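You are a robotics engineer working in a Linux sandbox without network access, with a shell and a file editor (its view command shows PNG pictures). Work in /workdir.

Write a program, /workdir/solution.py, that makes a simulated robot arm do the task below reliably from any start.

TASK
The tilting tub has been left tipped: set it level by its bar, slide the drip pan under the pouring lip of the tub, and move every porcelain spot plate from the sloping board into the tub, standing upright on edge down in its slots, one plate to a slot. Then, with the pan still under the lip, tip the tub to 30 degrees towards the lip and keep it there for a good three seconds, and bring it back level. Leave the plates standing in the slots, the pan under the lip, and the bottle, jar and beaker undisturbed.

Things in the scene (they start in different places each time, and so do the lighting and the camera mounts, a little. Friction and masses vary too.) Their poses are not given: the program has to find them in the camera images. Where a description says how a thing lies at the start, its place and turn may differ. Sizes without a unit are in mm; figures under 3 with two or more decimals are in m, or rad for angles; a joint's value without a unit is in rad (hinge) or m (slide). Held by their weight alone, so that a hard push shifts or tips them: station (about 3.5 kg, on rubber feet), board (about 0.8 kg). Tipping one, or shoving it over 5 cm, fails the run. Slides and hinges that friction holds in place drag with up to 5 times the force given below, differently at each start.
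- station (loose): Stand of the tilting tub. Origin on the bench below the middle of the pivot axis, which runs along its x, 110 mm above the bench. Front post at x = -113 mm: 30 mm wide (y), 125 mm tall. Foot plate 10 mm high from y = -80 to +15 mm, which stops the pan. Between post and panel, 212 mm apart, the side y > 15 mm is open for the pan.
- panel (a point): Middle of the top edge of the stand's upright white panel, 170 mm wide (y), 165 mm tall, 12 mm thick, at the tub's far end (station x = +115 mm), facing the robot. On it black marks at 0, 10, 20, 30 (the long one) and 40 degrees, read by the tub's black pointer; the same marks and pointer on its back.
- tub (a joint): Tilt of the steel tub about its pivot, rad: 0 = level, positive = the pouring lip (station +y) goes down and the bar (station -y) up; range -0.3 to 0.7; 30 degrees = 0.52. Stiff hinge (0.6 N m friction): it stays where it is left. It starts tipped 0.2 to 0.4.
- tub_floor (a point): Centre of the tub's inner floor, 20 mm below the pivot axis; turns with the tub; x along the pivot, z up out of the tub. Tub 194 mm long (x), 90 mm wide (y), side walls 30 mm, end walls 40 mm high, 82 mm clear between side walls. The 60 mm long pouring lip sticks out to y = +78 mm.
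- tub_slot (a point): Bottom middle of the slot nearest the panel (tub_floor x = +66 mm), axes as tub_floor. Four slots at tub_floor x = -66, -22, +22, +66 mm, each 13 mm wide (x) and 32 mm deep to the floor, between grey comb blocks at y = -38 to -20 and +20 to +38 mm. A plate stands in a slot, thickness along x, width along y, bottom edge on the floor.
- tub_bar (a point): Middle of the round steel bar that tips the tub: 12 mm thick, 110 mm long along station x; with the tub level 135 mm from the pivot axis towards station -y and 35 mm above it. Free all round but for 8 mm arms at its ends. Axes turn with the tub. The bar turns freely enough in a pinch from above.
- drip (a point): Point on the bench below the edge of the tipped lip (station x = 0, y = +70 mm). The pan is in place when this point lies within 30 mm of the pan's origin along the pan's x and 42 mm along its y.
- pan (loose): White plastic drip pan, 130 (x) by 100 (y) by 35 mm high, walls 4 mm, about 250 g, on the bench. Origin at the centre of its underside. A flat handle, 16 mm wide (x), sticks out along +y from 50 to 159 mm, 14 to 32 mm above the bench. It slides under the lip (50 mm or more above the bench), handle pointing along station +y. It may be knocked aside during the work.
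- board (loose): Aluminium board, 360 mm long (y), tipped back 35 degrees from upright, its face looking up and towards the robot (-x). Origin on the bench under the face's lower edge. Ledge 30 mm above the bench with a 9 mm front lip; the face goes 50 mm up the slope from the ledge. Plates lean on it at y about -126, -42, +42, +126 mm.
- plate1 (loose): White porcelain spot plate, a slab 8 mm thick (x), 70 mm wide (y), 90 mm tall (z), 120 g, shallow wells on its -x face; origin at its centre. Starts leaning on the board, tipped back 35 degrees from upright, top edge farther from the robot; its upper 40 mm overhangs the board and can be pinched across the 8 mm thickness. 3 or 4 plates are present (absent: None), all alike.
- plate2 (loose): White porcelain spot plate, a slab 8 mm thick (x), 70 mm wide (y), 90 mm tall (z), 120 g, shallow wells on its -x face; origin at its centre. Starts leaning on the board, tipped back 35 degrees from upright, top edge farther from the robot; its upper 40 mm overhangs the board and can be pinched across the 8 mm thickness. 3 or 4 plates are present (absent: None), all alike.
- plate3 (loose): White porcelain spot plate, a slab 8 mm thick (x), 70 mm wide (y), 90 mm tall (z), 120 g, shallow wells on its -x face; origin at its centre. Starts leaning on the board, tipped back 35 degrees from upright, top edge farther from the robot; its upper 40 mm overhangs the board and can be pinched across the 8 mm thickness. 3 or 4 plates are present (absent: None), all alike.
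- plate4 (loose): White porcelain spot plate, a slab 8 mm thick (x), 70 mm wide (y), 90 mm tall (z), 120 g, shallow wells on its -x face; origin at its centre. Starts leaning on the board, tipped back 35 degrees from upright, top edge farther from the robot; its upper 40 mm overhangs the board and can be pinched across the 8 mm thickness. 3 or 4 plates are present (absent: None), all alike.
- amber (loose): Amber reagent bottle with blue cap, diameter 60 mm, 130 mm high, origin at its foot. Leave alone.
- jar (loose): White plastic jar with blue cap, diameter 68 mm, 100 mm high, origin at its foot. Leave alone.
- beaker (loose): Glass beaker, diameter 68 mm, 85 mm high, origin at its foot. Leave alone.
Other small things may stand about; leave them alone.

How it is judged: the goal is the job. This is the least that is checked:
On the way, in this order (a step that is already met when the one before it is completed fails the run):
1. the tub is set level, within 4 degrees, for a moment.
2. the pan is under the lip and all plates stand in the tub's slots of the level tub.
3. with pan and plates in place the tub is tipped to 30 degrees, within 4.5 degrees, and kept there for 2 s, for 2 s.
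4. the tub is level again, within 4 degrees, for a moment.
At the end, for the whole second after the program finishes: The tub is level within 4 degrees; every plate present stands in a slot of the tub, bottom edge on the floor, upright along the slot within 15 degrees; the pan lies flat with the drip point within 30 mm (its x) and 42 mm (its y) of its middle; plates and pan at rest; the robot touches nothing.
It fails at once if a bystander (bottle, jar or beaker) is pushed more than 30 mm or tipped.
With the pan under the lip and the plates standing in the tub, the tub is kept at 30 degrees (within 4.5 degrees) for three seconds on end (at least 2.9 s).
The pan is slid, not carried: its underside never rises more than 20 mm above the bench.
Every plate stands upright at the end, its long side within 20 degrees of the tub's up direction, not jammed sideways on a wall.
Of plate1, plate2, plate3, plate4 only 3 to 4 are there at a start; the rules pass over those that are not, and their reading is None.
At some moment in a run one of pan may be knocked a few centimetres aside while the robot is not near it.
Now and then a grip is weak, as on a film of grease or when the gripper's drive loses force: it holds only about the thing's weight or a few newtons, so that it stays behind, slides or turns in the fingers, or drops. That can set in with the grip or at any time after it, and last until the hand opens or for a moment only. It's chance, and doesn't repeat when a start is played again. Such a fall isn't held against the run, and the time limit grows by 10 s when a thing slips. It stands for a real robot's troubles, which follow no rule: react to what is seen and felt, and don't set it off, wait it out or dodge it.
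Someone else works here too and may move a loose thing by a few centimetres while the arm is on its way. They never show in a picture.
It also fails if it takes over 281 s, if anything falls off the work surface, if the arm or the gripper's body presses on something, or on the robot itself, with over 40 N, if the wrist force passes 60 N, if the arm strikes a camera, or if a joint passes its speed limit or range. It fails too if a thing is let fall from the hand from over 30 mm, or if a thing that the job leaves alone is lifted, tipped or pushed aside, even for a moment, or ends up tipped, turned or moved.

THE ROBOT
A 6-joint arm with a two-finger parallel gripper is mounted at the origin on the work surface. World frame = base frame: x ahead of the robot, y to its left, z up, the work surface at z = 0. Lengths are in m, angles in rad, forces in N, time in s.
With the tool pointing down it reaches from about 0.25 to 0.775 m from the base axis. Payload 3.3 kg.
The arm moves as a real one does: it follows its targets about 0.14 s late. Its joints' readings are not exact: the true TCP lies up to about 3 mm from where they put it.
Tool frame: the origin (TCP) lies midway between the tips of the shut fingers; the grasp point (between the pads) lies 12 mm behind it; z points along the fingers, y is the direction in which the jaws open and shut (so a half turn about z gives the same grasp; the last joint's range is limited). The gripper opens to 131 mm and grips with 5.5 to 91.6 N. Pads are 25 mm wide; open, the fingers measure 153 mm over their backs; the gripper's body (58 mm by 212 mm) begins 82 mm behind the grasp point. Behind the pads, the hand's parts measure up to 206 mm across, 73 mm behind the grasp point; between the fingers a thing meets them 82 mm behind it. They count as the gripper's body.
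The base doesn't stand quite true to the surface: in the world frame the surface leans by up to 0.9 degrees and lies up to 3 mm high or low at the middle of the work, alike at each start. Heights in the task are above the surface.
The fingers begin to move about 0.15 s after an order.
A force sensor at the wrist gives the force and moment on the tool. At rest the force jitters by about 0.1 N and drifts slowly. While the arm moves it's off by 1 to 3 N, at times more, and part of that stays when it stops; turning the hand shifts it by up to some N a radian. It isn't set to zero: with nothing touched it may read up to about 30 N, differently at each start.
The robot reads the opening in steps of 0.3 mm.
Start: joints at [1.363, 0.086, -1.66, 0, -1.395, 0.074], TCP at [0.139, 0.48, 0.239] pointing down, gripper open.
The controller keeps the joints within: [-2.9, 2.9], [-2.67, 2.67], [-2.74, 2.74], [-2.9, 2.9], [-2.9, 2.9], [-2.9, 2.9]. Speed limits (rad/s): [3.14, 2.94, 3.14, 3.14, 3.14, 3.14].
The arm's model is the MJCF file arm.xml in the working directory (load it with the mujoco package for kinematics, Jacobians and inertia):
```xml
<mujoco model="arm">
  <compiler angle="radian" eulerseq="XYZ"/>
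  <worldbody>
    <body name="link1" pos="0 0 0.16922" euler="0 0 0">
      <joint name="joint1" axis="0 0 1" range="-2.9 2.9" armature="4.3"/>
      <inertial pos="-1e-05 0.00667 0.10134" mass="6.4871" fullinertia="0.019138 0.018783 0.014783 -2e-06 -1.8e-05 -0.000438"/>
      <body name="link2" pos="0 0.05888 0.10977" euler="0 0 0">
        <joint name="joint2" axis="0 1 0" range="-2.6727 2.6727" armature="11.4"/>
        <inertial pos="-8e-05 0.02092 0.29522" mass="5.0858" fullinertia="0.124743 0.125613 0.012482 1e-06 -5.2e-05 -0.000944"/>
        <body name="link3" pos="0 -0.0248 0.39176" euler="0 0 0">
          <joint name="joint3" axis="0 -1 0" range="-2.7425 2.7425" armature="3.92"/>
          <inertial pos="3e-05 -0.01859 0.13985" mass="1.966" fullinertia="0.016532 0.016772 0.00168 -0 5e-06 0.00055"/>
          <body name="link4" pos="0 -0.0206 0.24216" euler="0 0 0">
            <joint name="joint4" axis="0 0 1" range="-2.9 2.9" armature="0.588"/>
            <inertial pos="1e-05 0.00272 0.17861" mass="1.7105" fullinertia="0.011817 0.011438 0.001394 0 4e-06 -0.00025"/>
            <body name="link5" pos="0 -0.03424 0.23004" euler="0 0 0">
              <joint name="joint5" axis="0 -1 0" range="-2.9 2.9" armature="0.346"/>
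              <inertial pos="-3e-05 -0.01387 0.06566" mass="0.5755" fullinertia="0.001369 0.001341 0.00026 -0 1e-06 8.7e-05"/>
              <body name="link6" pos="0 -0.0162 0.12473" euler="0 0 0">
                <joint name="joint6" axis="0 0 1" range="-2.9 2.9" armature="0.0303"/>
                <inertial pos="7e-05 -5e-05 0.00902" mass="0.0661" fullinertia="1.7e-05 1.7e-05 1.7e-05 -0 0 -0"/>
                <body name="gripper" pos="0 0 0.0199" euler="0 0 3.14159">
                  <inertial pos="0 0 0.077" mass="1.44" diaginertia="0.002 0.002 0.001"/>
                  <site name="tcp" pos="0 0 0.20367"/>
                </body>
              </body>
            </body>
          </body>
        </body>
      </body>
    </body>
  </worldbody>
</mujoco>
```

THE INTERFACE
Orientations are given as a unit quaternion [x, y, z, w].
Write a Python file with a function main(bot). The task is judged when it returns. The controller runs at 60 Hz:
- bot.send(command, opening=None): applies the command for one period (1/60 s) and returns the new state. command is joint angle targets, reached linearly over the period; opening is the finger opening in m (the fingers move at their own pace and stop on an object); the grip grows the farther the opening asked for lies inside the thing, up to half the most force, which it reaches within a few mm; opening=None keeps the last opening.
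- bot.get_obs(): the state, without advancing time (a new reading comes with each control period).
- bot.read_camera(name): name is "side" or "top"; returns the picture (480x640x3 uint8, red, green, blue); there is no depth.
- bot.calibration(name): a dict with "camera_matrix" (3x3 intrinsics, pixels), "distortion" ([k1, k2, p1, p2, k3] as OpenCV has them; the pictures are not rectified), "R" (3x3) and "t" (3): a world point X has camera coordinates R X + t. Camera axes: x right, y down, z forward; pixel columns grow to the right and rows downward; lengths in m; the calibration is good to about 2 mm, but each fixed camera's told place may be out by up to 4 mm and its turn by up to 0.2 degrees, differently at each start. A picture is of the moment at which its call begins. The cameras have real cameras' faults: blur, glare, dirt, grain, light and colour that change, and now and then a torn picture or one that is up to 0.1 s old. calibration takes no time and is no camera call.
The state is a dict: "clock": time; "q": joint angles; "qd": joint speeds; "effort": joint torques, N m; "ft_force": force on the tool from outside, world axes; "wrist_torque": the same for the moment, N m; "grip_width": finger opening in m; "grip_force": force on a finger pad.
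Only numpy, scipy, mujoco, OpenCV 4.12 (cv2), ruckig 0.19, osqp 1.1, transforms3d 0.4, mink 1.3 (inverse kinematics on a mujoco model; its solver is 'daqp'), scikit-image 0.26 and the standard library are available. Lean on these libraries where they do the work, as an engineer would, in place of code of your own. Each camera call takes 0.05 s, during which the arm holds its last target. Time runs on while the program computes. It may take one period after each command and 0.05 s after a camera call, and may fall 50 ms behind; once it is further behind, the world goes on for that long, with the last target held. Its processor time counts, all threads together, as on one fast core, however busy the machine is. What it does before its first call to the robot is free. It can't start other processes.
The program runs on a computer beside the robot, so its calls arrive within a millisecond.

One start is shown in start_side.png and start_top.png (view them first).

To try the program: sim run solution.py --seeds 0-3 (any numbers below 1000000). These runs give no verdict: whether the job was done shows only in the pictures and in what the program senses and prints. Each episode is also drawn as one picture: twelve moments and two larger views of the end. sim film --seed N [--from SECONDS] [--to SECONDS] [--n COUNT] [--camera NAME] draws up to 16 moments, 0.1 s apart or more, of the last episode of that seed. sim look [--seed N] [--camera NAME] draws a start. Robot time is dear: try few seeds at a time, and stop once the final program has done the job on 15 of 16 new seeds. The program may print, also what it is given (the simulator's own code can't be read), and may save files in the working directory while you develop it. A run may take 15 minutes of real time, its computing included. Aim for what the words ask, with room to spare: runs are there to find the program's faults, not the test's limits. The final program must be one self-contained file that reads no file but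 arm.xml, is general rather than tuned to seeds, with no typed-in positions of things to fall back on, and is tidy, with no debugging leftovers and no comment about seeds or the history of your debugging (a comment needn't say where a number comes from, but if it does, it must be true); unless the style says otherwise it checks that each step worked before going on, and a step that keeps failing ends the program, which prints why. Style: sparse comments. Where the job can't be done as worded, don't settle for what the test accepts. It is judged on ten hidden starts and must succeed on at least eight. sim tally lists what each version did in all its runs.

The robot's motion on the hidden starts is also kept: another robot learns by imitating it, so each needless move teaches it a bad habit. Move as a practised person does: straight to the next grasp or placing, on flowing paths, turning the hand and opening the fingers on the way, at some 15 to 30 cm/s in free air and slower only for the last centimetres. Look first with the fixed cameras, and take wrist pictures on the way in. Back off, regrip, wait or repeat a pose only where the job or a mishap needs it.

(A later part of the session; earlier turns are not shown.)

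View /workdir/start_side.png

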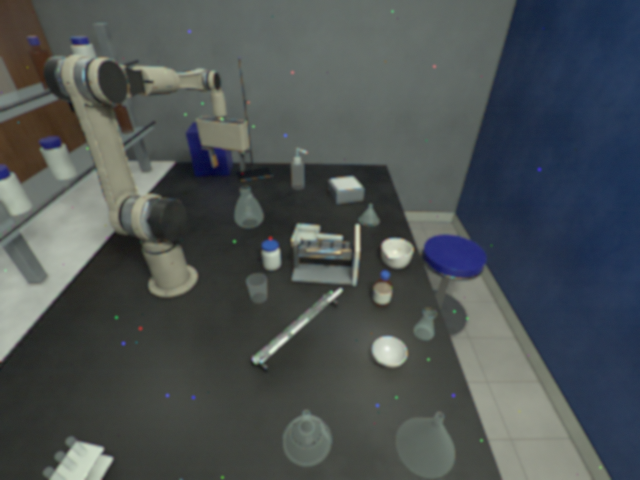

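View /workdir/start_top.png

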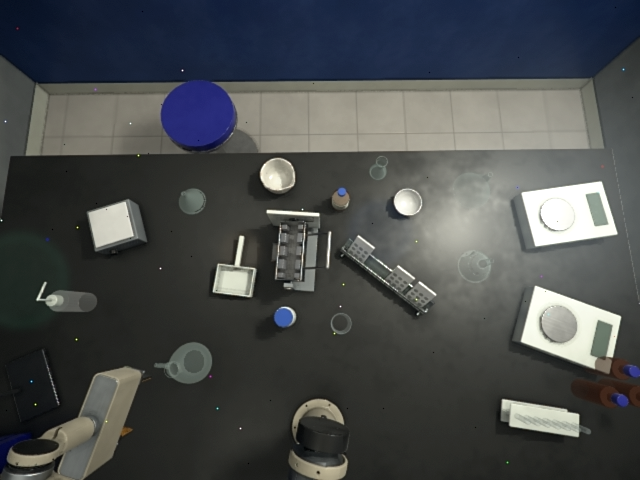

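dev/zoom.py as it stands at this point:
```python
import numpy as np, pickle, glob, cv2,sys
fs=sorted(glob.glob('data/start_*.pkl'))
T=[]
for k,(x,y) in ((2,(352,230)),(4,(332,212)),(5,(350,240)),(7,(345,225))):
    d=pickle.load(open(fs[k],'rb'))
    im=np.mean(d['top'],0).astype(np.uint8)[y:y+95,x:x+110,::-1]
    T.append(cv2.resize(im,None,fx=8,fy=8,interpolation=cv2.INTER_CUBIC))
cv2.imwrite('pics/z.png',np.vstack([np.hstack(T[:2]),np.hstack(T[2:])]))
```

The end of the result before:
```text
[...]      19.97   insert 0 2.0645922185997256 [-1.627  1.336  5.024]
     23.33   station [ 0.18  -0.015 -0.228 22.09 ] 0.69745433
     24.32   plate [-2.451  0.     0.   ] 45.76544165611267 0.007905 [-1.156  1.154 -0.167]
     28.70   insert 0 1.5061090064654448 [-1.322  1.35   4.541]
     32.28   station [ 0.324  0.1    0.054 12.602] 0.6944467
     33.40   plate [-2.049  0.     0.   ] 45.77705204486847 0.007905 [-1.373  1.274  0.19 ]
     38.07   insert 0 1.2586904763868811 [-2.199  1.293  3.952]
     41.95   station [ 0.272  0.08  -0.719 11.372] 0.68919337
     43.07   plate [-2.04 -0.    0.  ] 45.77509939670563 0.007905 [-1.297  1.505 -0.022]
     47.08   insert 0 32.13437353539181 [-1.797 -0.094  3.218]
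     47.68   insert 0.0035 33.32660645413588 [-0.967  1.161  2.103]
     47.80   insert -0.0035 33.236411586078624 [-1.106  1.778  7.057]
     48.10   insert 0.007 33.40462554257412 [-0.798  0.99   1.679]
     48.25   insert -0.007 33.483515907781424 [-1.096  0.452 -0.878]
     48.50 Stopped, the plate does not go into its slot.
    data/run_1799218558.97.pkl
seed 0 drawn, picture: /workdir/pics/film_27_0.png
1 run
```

View /workdir/pics/film_27_0.png

```bash
cd /workdir; cat > dev/log.py <<'E'
import sys,pickle,glob,os
sys.path.insert(0,'dev')
from sol import *
np.set_printoptions(precision=2,suppress=True,linewidth=220)
def load(k):
    f=sorted(glob.glob('data/run_*'+k+'*'))[-1];return pickle.load(open(f,'rb'))
class B:
    def __init__(s,st):s.s=st
    def get_obs(s):return s.s
def view(L,I,ct,i):
    n,_,im=I[i];a=Arm(B(L[max(n-1,0)]));a.history.clear();a.history.extend(L[max(0,n-8):max(n,1)]);return View(Camera(ct),im,a.hulls())
if __name__=='__main__':
    L,I,P,ct,cs=load(sys.argv[1]);a=Arm(B(L[0]))
    if sys.argv[2]=='im':
        T=[]
        for i in range(2,len(I)):
            if len(sys.argv)>3 and not float(sys.argv[3])<=L[max(I[i][0]-1,0)]['clock']<=float(sys.argv[4]):continue
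            v=view(L,I,ct,i);im=v.picture[:,:,::-1].copy();im[cv2.morphologyEx(v.clear,cv2.MORPH_GRADIENT,np.ones((2,2)))>0]=(0,0,255)
            im=cv2.resize(im[150:370,170:490],None,fx=1.5,fy=1.5,interpolation=cv2.INTER_CUBIC);cv2.putText(im,f"{i} {L[max(I[i][0]-1,0)]['clock']:.1f}",(5,20),0,.6,(0,255,255),2);T.append(im)
        while len(T)%4:T.append(T[0]*0)
        cv2.imwrite('pics/z.png',np.vstack([np.hstack(T[i:i+4]) for i in range(0,len(T),4)]))
    else:
        for l in [l for l in L if float(sys.argv[2])<=l['clock']<=float(sys.argv[3])][::int(sys.argv[4])]:
            print(f"{l['clock']:.2f}",a.forward(l['cmd'])[:3,3]*1000,a.forward(l['q'])[:3,3]*1000,l['ft_force'],l['wrist_torque'],f"o{l['o']*1000:.1f} w{l['grip_width']*1000:.1f} g{l['grip_force']:.1f}")
E
python dev/log.py 558.97 im; python dev/log.py 558.97 14.9 16.6 3;echo;  python dev/log.py 558.97 46.7 48.4 3; echo; python dev/log.py 558.97 7.3 11.5 8
```

View /workdir/pics/z.png

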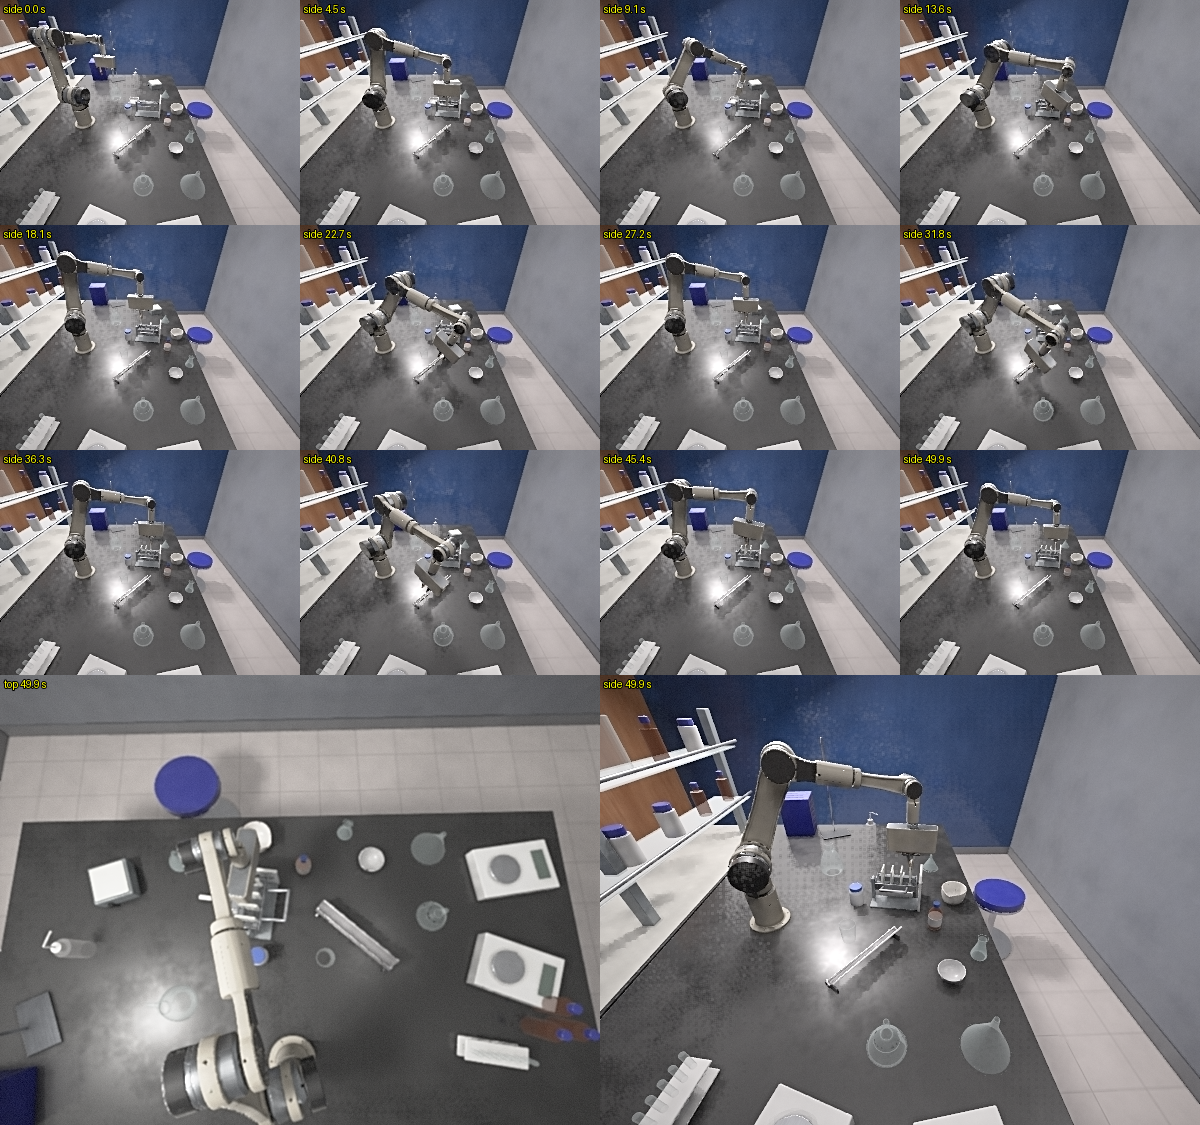

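```text
14.90 [ 547.31 -174.38   82.02] [ 547.44 -174.74   81.  ] [ 3.11  4.29 -8.52] [-0.53 -0.8  -0.14] o32.0 w31.9 g0.0
14.95 [ 547.31 -174.38   82.02] [ 547.24 -174.6    81.17] [ 3.21  4.42 -8.22] [-0.52 -0.78 -0.13] o32.0 w31.9 g0.0
15.05 [ 547.31 -174.38   82.02] [ 547.19 -174.43   81.68] [ 3.3   4.51 -7.74] [-0.51 -0.77 -0.13] o17.2 w31.9 g0.0
15.10 [ 547.31 -174.38   82.02] [ 547.18 -174.39   81.76] [ 3.36  4.7  -7.76] [-0.51 -0.77 -0.14] o15.1 w31.9 g0.0
15.15 [ 547.31 -174.38   82.02] [ 547.17 -174.37   81.8 ] [ 3.13  4.6  -7.84] [-0.51 -0.77 -0.14] o13.8 w29.3 g0.0
15.20 [ 547.31 -174.38   82.02] [ 547.18 -174.35   81.82] [ 3.22  4.47 -7.82] [-0.51 -0.77 -0.13] o12.6 w22.2 g0.0
15.25 [ 547.31 -174.38   82.02] [ 547.19 -174.35   81.85] [ 3.3   4.61 -7.74] [-0.51 -0.78 -0.15] o11.3 w17.9 g0.0
15.30 [ 547.31 -174.38   82.02] [ 547.21 -174.35   81.87] [ 3.33  4.52 -7.82] [-0.51 -0.77 -0.14] o10.1 w15.6 g0.0
15.35 [ 547.31 -174.38   82.02] [ 547.23 -174.35   81.88] [ 3.28  4.44 -7.77] [-0.51 -0.78 -0.15] o8.8 w13.8 g0.0
15.40 [ 547.31 -174.38   82.02] [ 547.16 -174.29   81.98] [ 2.98  5.13 -5.08] [-0.14 -0.47 -0.17] o7.6 w12.5 g1.1
15.45 [ 547.26 -174.33   82.07] [ 546.94 -174.09   82.27] [ 2.76  5.66 -3.7 ] [-0.   -0.3  -0.17] o7.0 w11.2 g1.6
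15.50 [ 547.16 -174.25   82.16] [ 546.79 -173.97   82.52] [ 2.83  5.65 -0.61] [ 0.33 -0.04 -0.2 ] o6.5 w9.9 g2.5
15.55 [ 547.01 -174.11   82.3 ] [ 546.65 -173.84   82.75] [ 2.32  5.64 -0.12] [ 0.39  0.08 -0.18] o6.1 w8.7 g2.8
15.60 [ 546.83 -173.96   82.47] [ 546.41 -173.64   82.94] [1.33 7.39 2.16] [ 1.11  0.58 -0.07] o6.0 w7.9 g29.3
15.65 [ 546.6  -173.75   82.69] [ 546.28 -173.51   83.04] [1.24 6.38 0.67] [0.78 0.48 0.1 ] o6.0 w7.9 g45.6
15.70 [ 546.38 -173.57   82.88] [ 546.28 -173.51   83.05] [1.09 6.54 0.8 ] [0.79 0.47 0.09] o6.0 w7.9 g45.6
15.75 [ 546.17 -173.38   83.08] [ 546.29 -173.51   83.07] [ 0.96  6.64 -0.49] [0.71 0.42 0.09] o6.0 w7.9 g45.6
15.80 [ 545.99 -173.22   83.25] [ 546.37 -173.56   83.19] [ 1.41  5.92 -5.1 ] [ 0.08 -0.18  0.01] o6.0 w7.9 g45.6
15.85 [ 545.91 -173.16   83.32] [ 546.34 -173.55   83.34] [ 2.44  5.8  -7.91] [-0.26 -0.61 -0.12] o6.0 w7.9 g45.7
15.90 [ 545.94 -173.17   83.37] [ 546.11 -173.48   83.36] [ 3.76  3.72 -7.58] [-0.64 -0.83 -0.11] o6.0 w7.9 g45.7
15.95 [ 546.11 -173.32   83.74] [ 546.1  -173.46   83.37] [ 3.79  3.84 -7.3 ] [-0.61 -0.82 -0.11] o6.0 w7.9 g45.7
16.00 [ 546.61 -173.76   84.81] [ 546.06 -173.41   83.44] [ 3.37  4.6  -8.79] [-0.62 -0.88 -0.14] o6.0 w7.9 g45.7
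16.05 [ 547.52 -174.55   86.78] [ 546.05 -173.41   83.64] [ 3.58  4.36 -8.78] [-0.62 -0.9  -0.15] o6.0 w7.9 g45.7
16.10 [ 548.76 -175.62   89.44] [ 546.07 -173.41   83.69] [ 3.41  4.65 -9.  ] [-0.62 -0.88 -0.14] o6.0 w7.9 g45.7
16.15 [ 550.07 -176.77   92.48] [ 546.59 -173.62   84.12] [  3.35   4.72 -10.5 ] [-0.66 -0.93 -0.14] o6.0 w7.9 g45.7
16.20 [ 551.19 -177.73   95.92] [ 547.55 -174.11   86.47] [  2.97   4.36 -10.07] [-0.62 -0.89 -0.14] o6.0 w7.9 g45.7
16.25 [ 551.97 -178.32  100.18] [ 548.98 -174.82   89.69] [ 3.5   4.1  -8.17] [-0.58 -0.83 -0.14] o6.0 w7.9 g45.7
16.30 [ 552.37 -178.53  105.63] [ 550.47 -175.77   92.26] [  4.79   4.16 -10.26] [-0.64 -1.02 -0.19] o6.0 w7.9 g45.7
16.35 [ 552.44 -178.5   112.2 ] [ 551.12 -177.57   95.95] [ 3.76  4.06 -9.23] [-0.58 -0.87 -0.15] o6.0 w7.9 g45.7
16.40 [ 552.28 -178.38  119.51] [ 552.33 -179.85   99.8 ] [ 1.57  4.49 -8.51] [-0.08 -0.35 -0.05] o6.0 w7.9 g45.6
16.45 [ 552.03 -178.14  127.37] [ 552.78 -180.99  104.83] [ 2.31  3.82 -9.76] [-0.39 -0.67 -0.09] o6.0 w7.9 g45.6
16.50 [ 551.78 -177.54  135.98] [ 552.58 -181.31  111.64] [ 3.93  4.09 -9.89] [-0.57 -0.84 -0.14] o6.0 w7.9 g45.7
16.55 [ 551.54 -176.14  145.7 ] [ 551.64 -180.86  120.58] [ 2.57  4.56 -9.91] [-0.46 -0.72 -0.11] o6.0 w7.9 g45.7
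16.60 [ 551.18 -173.41  156.66] [ 550.49 -179.79  131.09] [ 2.02  4.33 -9.07] [-0.38 -0.61 -0.11] o6.0 w7.9 g45.7

46.70 [637.22 126.06 186.49] [637.36 125.78 192.48] [ 1.83  5.31 -9.59] [ 0.16 -0.14 -0.06] o6.0 w7.9 g45.8
46.75 [637.22 126.06 185.36] [637.22 125.84 190.04] [ 1.85  5.25 -9.36] [ 0.16 -0.14 -0.05] o6.0 w7.9 g45.8
46.80 [637.22 126.06 184.42] [637.11 125.88 188.01] [ 1.88  5.09 -9.31] [ 0.17 -0.13 -0.06] o6.0 w7.9 g45.8
46.85 [637.22 126.06 183.51] [637.07 125.92 186.45] [ 2.36  5.23 -9.59] [ 0.17 -0.14 -0.05] o6.0 w7.9 g45.8
46.90 [637.22 126.06 182.61] [637.11 125.96 185.27] [ 2.35  5.15 -9.35] [ 0.14 -0.13 -0.05] o6.0 w7.9 g45.8
46.95 [637.22 126.06 181.7 ] [637.2  126.01 184.33] [ 2.2   5.3  -9.69] [ 0.16 -0.14 -0.05] o6.0 w7.9 g45.8
47.00 [637.22 126.06 180.79] [637.28 126.05 183.47] [ 2.13  5.17 -9.41] [ 0.16 -0.14 -0.05] o6.0 w7.9 g45.8
47.05 [637.22 126.06 179.88] [637.32 126.07 182.6 ] [ 2.08  4.85 -9.08] [ 0.18 -0.14 -0.05] o6.0 w7.9 g45.8
47.10 [637.37 126.03 182.14] [637.41 126.01 181.96] [ 1.87  4.89 -6.58] [ 0.25  0.05 -0.02] o6.0 w7.9 g45.8
47.15 [637.36 126.03 182.22] [637.06 125.93 181.19] [ 0.8   5.26 -9.  ] [ 0.23  0.21 -0.02] o6.0 w7.9 g45.8
47.20 [637.35 126.03 182.65] [636.92 125.89 180.94] [ 1.87  5.17 -9.32] [ 0.2  -0.02 -0.04] o6.0 w7.9 g45.8
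47.25 [637.43 126.02 183.56] [636.92 125.88 180.94] [ 1.69  5.2  -9.23] [ 0.18 -0.01 -0.04] o6.0 w7.9 g45.8
47.30 [637.9  125.95 184.69] [636.92 125.88 180.95] [ 1.7   5.18 -9.19] [ 0.18 -0.01 -0.03] o6.0 w7.9 g45.8
47.35 [638.8  125.82 185.48] [636.92 125.88 180.95] [ 1.64  5.02 -9.37] [ 0.18  0.   -0.04] o6.0 w7.9 g45.8
47.40 [639.79 125.67 185.54] [637.13 125.95 181.35] [ 0.72  5.49 -9.91] [ 0.21  0.33 -0.  ] o6.0 w7.9 g45.8
47.45 [640.45 125.57 184.99] [637.34 125.98 182.38] [-0.07  5.15 -9.65] [0.19 0.46 0.  ] o6.0 w7.9 g45.8
47.50 [640.67 125.54 184.15] [638.46 126.26 183.55] [ 2.48  5.01 -9.73] [ 0.17 -0.23 -0.06] o6.0 w7.9 g45.8
47.55 [640.68 125.53 183.24] [639.93 126.64 184.3 ] [ 2.62  5.37 -9.31] [ 0.19 -0.16 -0.05] o6.0 w7.9 g45.8
47.60 [640.68 125.53 182.33] [640.74 126.86 184.3 ] [ 2.54  5.1  -9.02] [ 0.18 -0.16 -0.05] o6.0 w7.9 g45.8
47.65 [640.68 125.53 181.41] [640.77 126.87 183.65] [ 1.73  4.86 -9.74] [ 0.16 -0.1  -0.05] o6.0 w7.9 g45.8
47.70 [640.75 126.88 183.33] [640.76 126.89 183.24] [ 2.34  6.76 -0.42] [ 0.4  -0.2  -0.04] o6.0 w7.9 g45.8
47.75 [640.75 126.85 183.41] [640.76 126.89 183.2 ] [2.4  6.73 0.47] [ 0.4  -0.21 -0.05] o6.0 w7.9 g45.8
47.80 [640.74 126.71 183.84] [640.8  126.89 183.24] [ 1.97  6.23 -1.36] [ 0.3  -0.09 -0.06] o6.0 w7.9 g45.8
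47.85 [640.77 126.89 183.25] [640.85 126.9  183.29] [ 1.61  5.74 -3.17] [ 0.23  0.03 -0.07] o6.0 w7.9 g45.8
47.90 [640.52 126.88 183.4 ] [640.86 126.91 183.29] [ 1.53  5.72 -3.3 ] [ 0.23  0.05 -0.07] o6.0 w7.9 g45.8
47.95 [639.82 126.85 183.8 ] [640.86 126.91 183.29] [ 1.49  5.78 -3.29] [ 0.23  0.05 -0.07] o6.0 w7.9 g45.8
48.00 [638.59 126.8  184.5 ] [640.85 126.91 183.29] [ 1.44  5.7  -3.27] [ 0.24  0.05 -0.06] o6.0 w7.9 g45.8
48.05 [637.05 126.72 185.4 ] [640.85 126.91 183.29] [ 1.46  5.75 -3.23] [ 0.23  0.05 -0.07] o6.0 w7.9 g45.8
48.10 [635.88 126.6  186.25] [640.75 126.87 183.4 ] [ 2.81  5.46 -7.09] [ 0.22 -0.21 -0.05] o6.0 w7.9 g45.8
48.15 [640.78 126.86 183.43] [639.94 126.65 183.54] [ 1.44  4.64 -9.15] [ 0.13 -0.05 -0.06] o6.0 w7.9 g45.8
48.20 [640.95 126.76 183.64] [639.62 126.56 183.48] [ 2.71  5.12 -9.02] [ 0.17 -0.18 -0.04] o6.0 w7.9 g45.8
48.25 [641.45 126.48 184.24] [639.61 126.56 183.48] [ 2.12  4.96 -9.04] [ 0.16 -0.14 -0.05] o6.0 w7.9 g45.8
48.30 [639.58 126.56 183.5 ] [639.61 126.56 183.49] [ 2.1   4.94 -8.87] [ 0.15 -0.13 -0.05] o6.0 w7.9 g45.8
48.35 [639.32 126.58 183.61] [639.61 126.56 183.49] [ 2.06  4.92 -8.93] [ 0.16 -0.14 -0.06] o6.0 w7.9 g45.8
48.40 [638.58 126.62 183.93] [639.61 126.55 183.49] [ 2.17  4.87 -8.98] [ 0.11 -0.13 -0.04] o6.0 w7.9 g45.8

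7.33 [455.69 382.94  67.8 ] [458.47 377.7   82.36] [ 4.4   3.24 -9.98] [ 0.05 -0.51 -0.07] o30.0 w30.1 g0.0
7.47 [455.52 383.44  61.13] [457.52 382.    69.94] [ 3.88  3.18 -8.94] [-0.01 -0.5  -0.05] o30.0 w30.1 g0.0
7.60 [455.53 383.45  52.55] [456.94 383.    62.94] [ 4.12  2.81 -8.53] [-0.02 -0.48 -0.05] o30.0 w30.1 g0.0
7.73 [455.53 383.45  41.84] [456.69 383.47  54.08] [ 3.96  3.22 -8.15] [-0.01 -0.48 -0.04] o30.0 w30.1 g0.0
7.87 [455.53 383.45  31.09] [455.96 383.35  42.57] [ 4.3   2.72 -8.12] [-0.03 -0.49 -0.05] o30.0 w30.1 g0.0
8.00 [455.52 383.45  21.46] [455.59 383.32  31.34] [ 3.7   2.48 -8.54] [-0.01 -0.49 -0.04] o20.0 w30.1 g0.0
8.13 [455.52 383.44  18.06] [455.09 383.17  22.05] [ 3.07  2.23 -7.89] [-0.09 -0.28 -0.05] o20.0 w22.7 g0.5
8.27 [455.52 383.44  18.  ] [455.1  383.23  18.28] [ 3.27  2.43 -7.54] [-0.09 -0.26 -0.05] o20.0 w20.1 g0.5
8.40 [455.52 383.44  18.  ] [455.43 383.46  18.1 ] [ 3.37  2.03 -7.59] [-0.13 -0.32 -0.03] o15.8 w19.9 g0.4
8.53 [455.52 383.44  18.  ] [455.55 383.53  18.07] [ 3.54  2.31 -8.28] [-0.1  -0.38 -0.04] o10.4 w18.1 g0.2
8.67 [455.52 383.44  18.  ] [455.56 383.55  18.07] [ 3.53  2.15 -8.32] [-0.09 -0.37 -0.02] o7.1 w12.2 g0.2
8.80 [455.52 383.44  18.  ] [455.57 383.54  18.07] [ 3.8   2.06 -8.27] [-0.13 -0.42 -0.02] o3.8 w8.4 g0.3
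8.93 [455.52 383.44  18.  ] [455.56 383.54  18.07] [ 3.7   1.96 -8.2 ] [-0.15 -0.43  0.  ] o2.0 w5.1 g0.5
9.07 [455.52 383.44  18.  ] [455.59 383.58  18.07] [ 3.49  2.9  -7.99] [ 0.07 -0.35 -0.08] o2.0 w3.8 g45.8
9.20 [455.95 383.39  18.  ] [455.59 383.58  18.07] [ 3.5   2.89 -7.95] [ 0.05 -0.36 -0.09] o2.0 w3.8 g45.8
9.33 [461.06 382.79  18.01] [455.59 383.6   18.01] [1.62 1.61 9.13] [-0.13  0.92 -0.08] o2.0 w3.8 g45.8
9.47 [472.73 381.51  17.98] [457.73 384.93  18.04] [-0.01  1.36  2.37] [-0.25  0.7  -0.1 ] o2.0 w3.8 g45.9
9.60 [484.85 377.49  17.88] [468.68 384.07  18.04] [2.47 3.01 2.63] [ 0.    0.52 -0.22] o2.0 w3.8 g45.9
9.73 [491.46 367.96  17.84] [482.68 378.54  18.01] [ 1.95  5.19 10.75] [ 0.06  1.22 -0.37] o2.0 w3.8 g45.9
9.87 [496.42 352.31  17.87] [490.48 369.84  18.  ] [-0.82  6.34 12.3 ] [-0.09  1.61 -0.53] o2.0 w3.8 g45.9
10.00 [501.94 333.44  17.93] [495.5  354.95  17.99] [-0.51 10.91 21.58] [ 0.    1.65 -0.58] o2.0 w3.8 g45.9
10.13 [508.4  314.5   17.97] [501.01 336.75  18.  ] [-0.31 10.16 16.94] [ 0.02  1.29 -0.53] o2.0 w3.8 g45.9
10.27 [515.93 296.    17.99] [505.89 319.75  18.02] [-2.85 10.14 15.95] [ 0.15  1.11 -0.48] o2.0 w3.8 g45.9
10.40 [524.11 278.61  18.  ] [512.82 302.18  18.04] [-2.81 11.16 14.9 ] [ 0.35  1.   -0.4 ] o2.0 w3.8 g45.9
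10.53 [528.98 264.96  18.  ] [520.72 285.09  18.05] [-1.26 10.43 14.21] [ 0.44  0.83 -0.28] o2.0 w3.8 g45.9
10.67 [529.57 257.37  18.  ] [526.34 271.58  18.07] [ 0.27 10.51 14.9 ] [ 0.45  0.57 -0.2 ] o2.0 w3.8 g45.9
10.80 [529.51 255.86  18.  ] [528.13 263.66  18.07] [ 0.74 10.25 12.76] [ 0.5   0.25 -0.09] o2.0 w3.8 g45.9
10.93 [529.51 255.85  18.  ] [528.37 261.41  18.08] [ 1.17 11.18 12.82] [ 0.55  0.25 -0.08] o2.0 w3.8 g45.9
11.07 [529.51 255.85  18.  ] [528.38 261.32  18.08] [ 0.8  11.69 13.57] [ 0.52  0.33 -0.12] o24.0 w3.8 g45.9
11.20 [529.51 255.85  18.06] [527.17 259.75  16.59] [ 2.05  5.19 -7.95] [ 0.51 -0.22 -0.03] o24.0 w17.6 g0.0
11.33 [529.52 255.86  21.81] [527.17 257.82  16.06] [ 1.88  4.72 -8.67] [ 0.54 -0.2  -0.04] o24.0 w23.7 g0.0
11.47 [529.56 255.88  36.64] [528.06 256.61  18.94] [  2.59   4.92 -10.4 ] [ 0.6  -0.27 -0.03] o32.0 w24.0 g0.0
```

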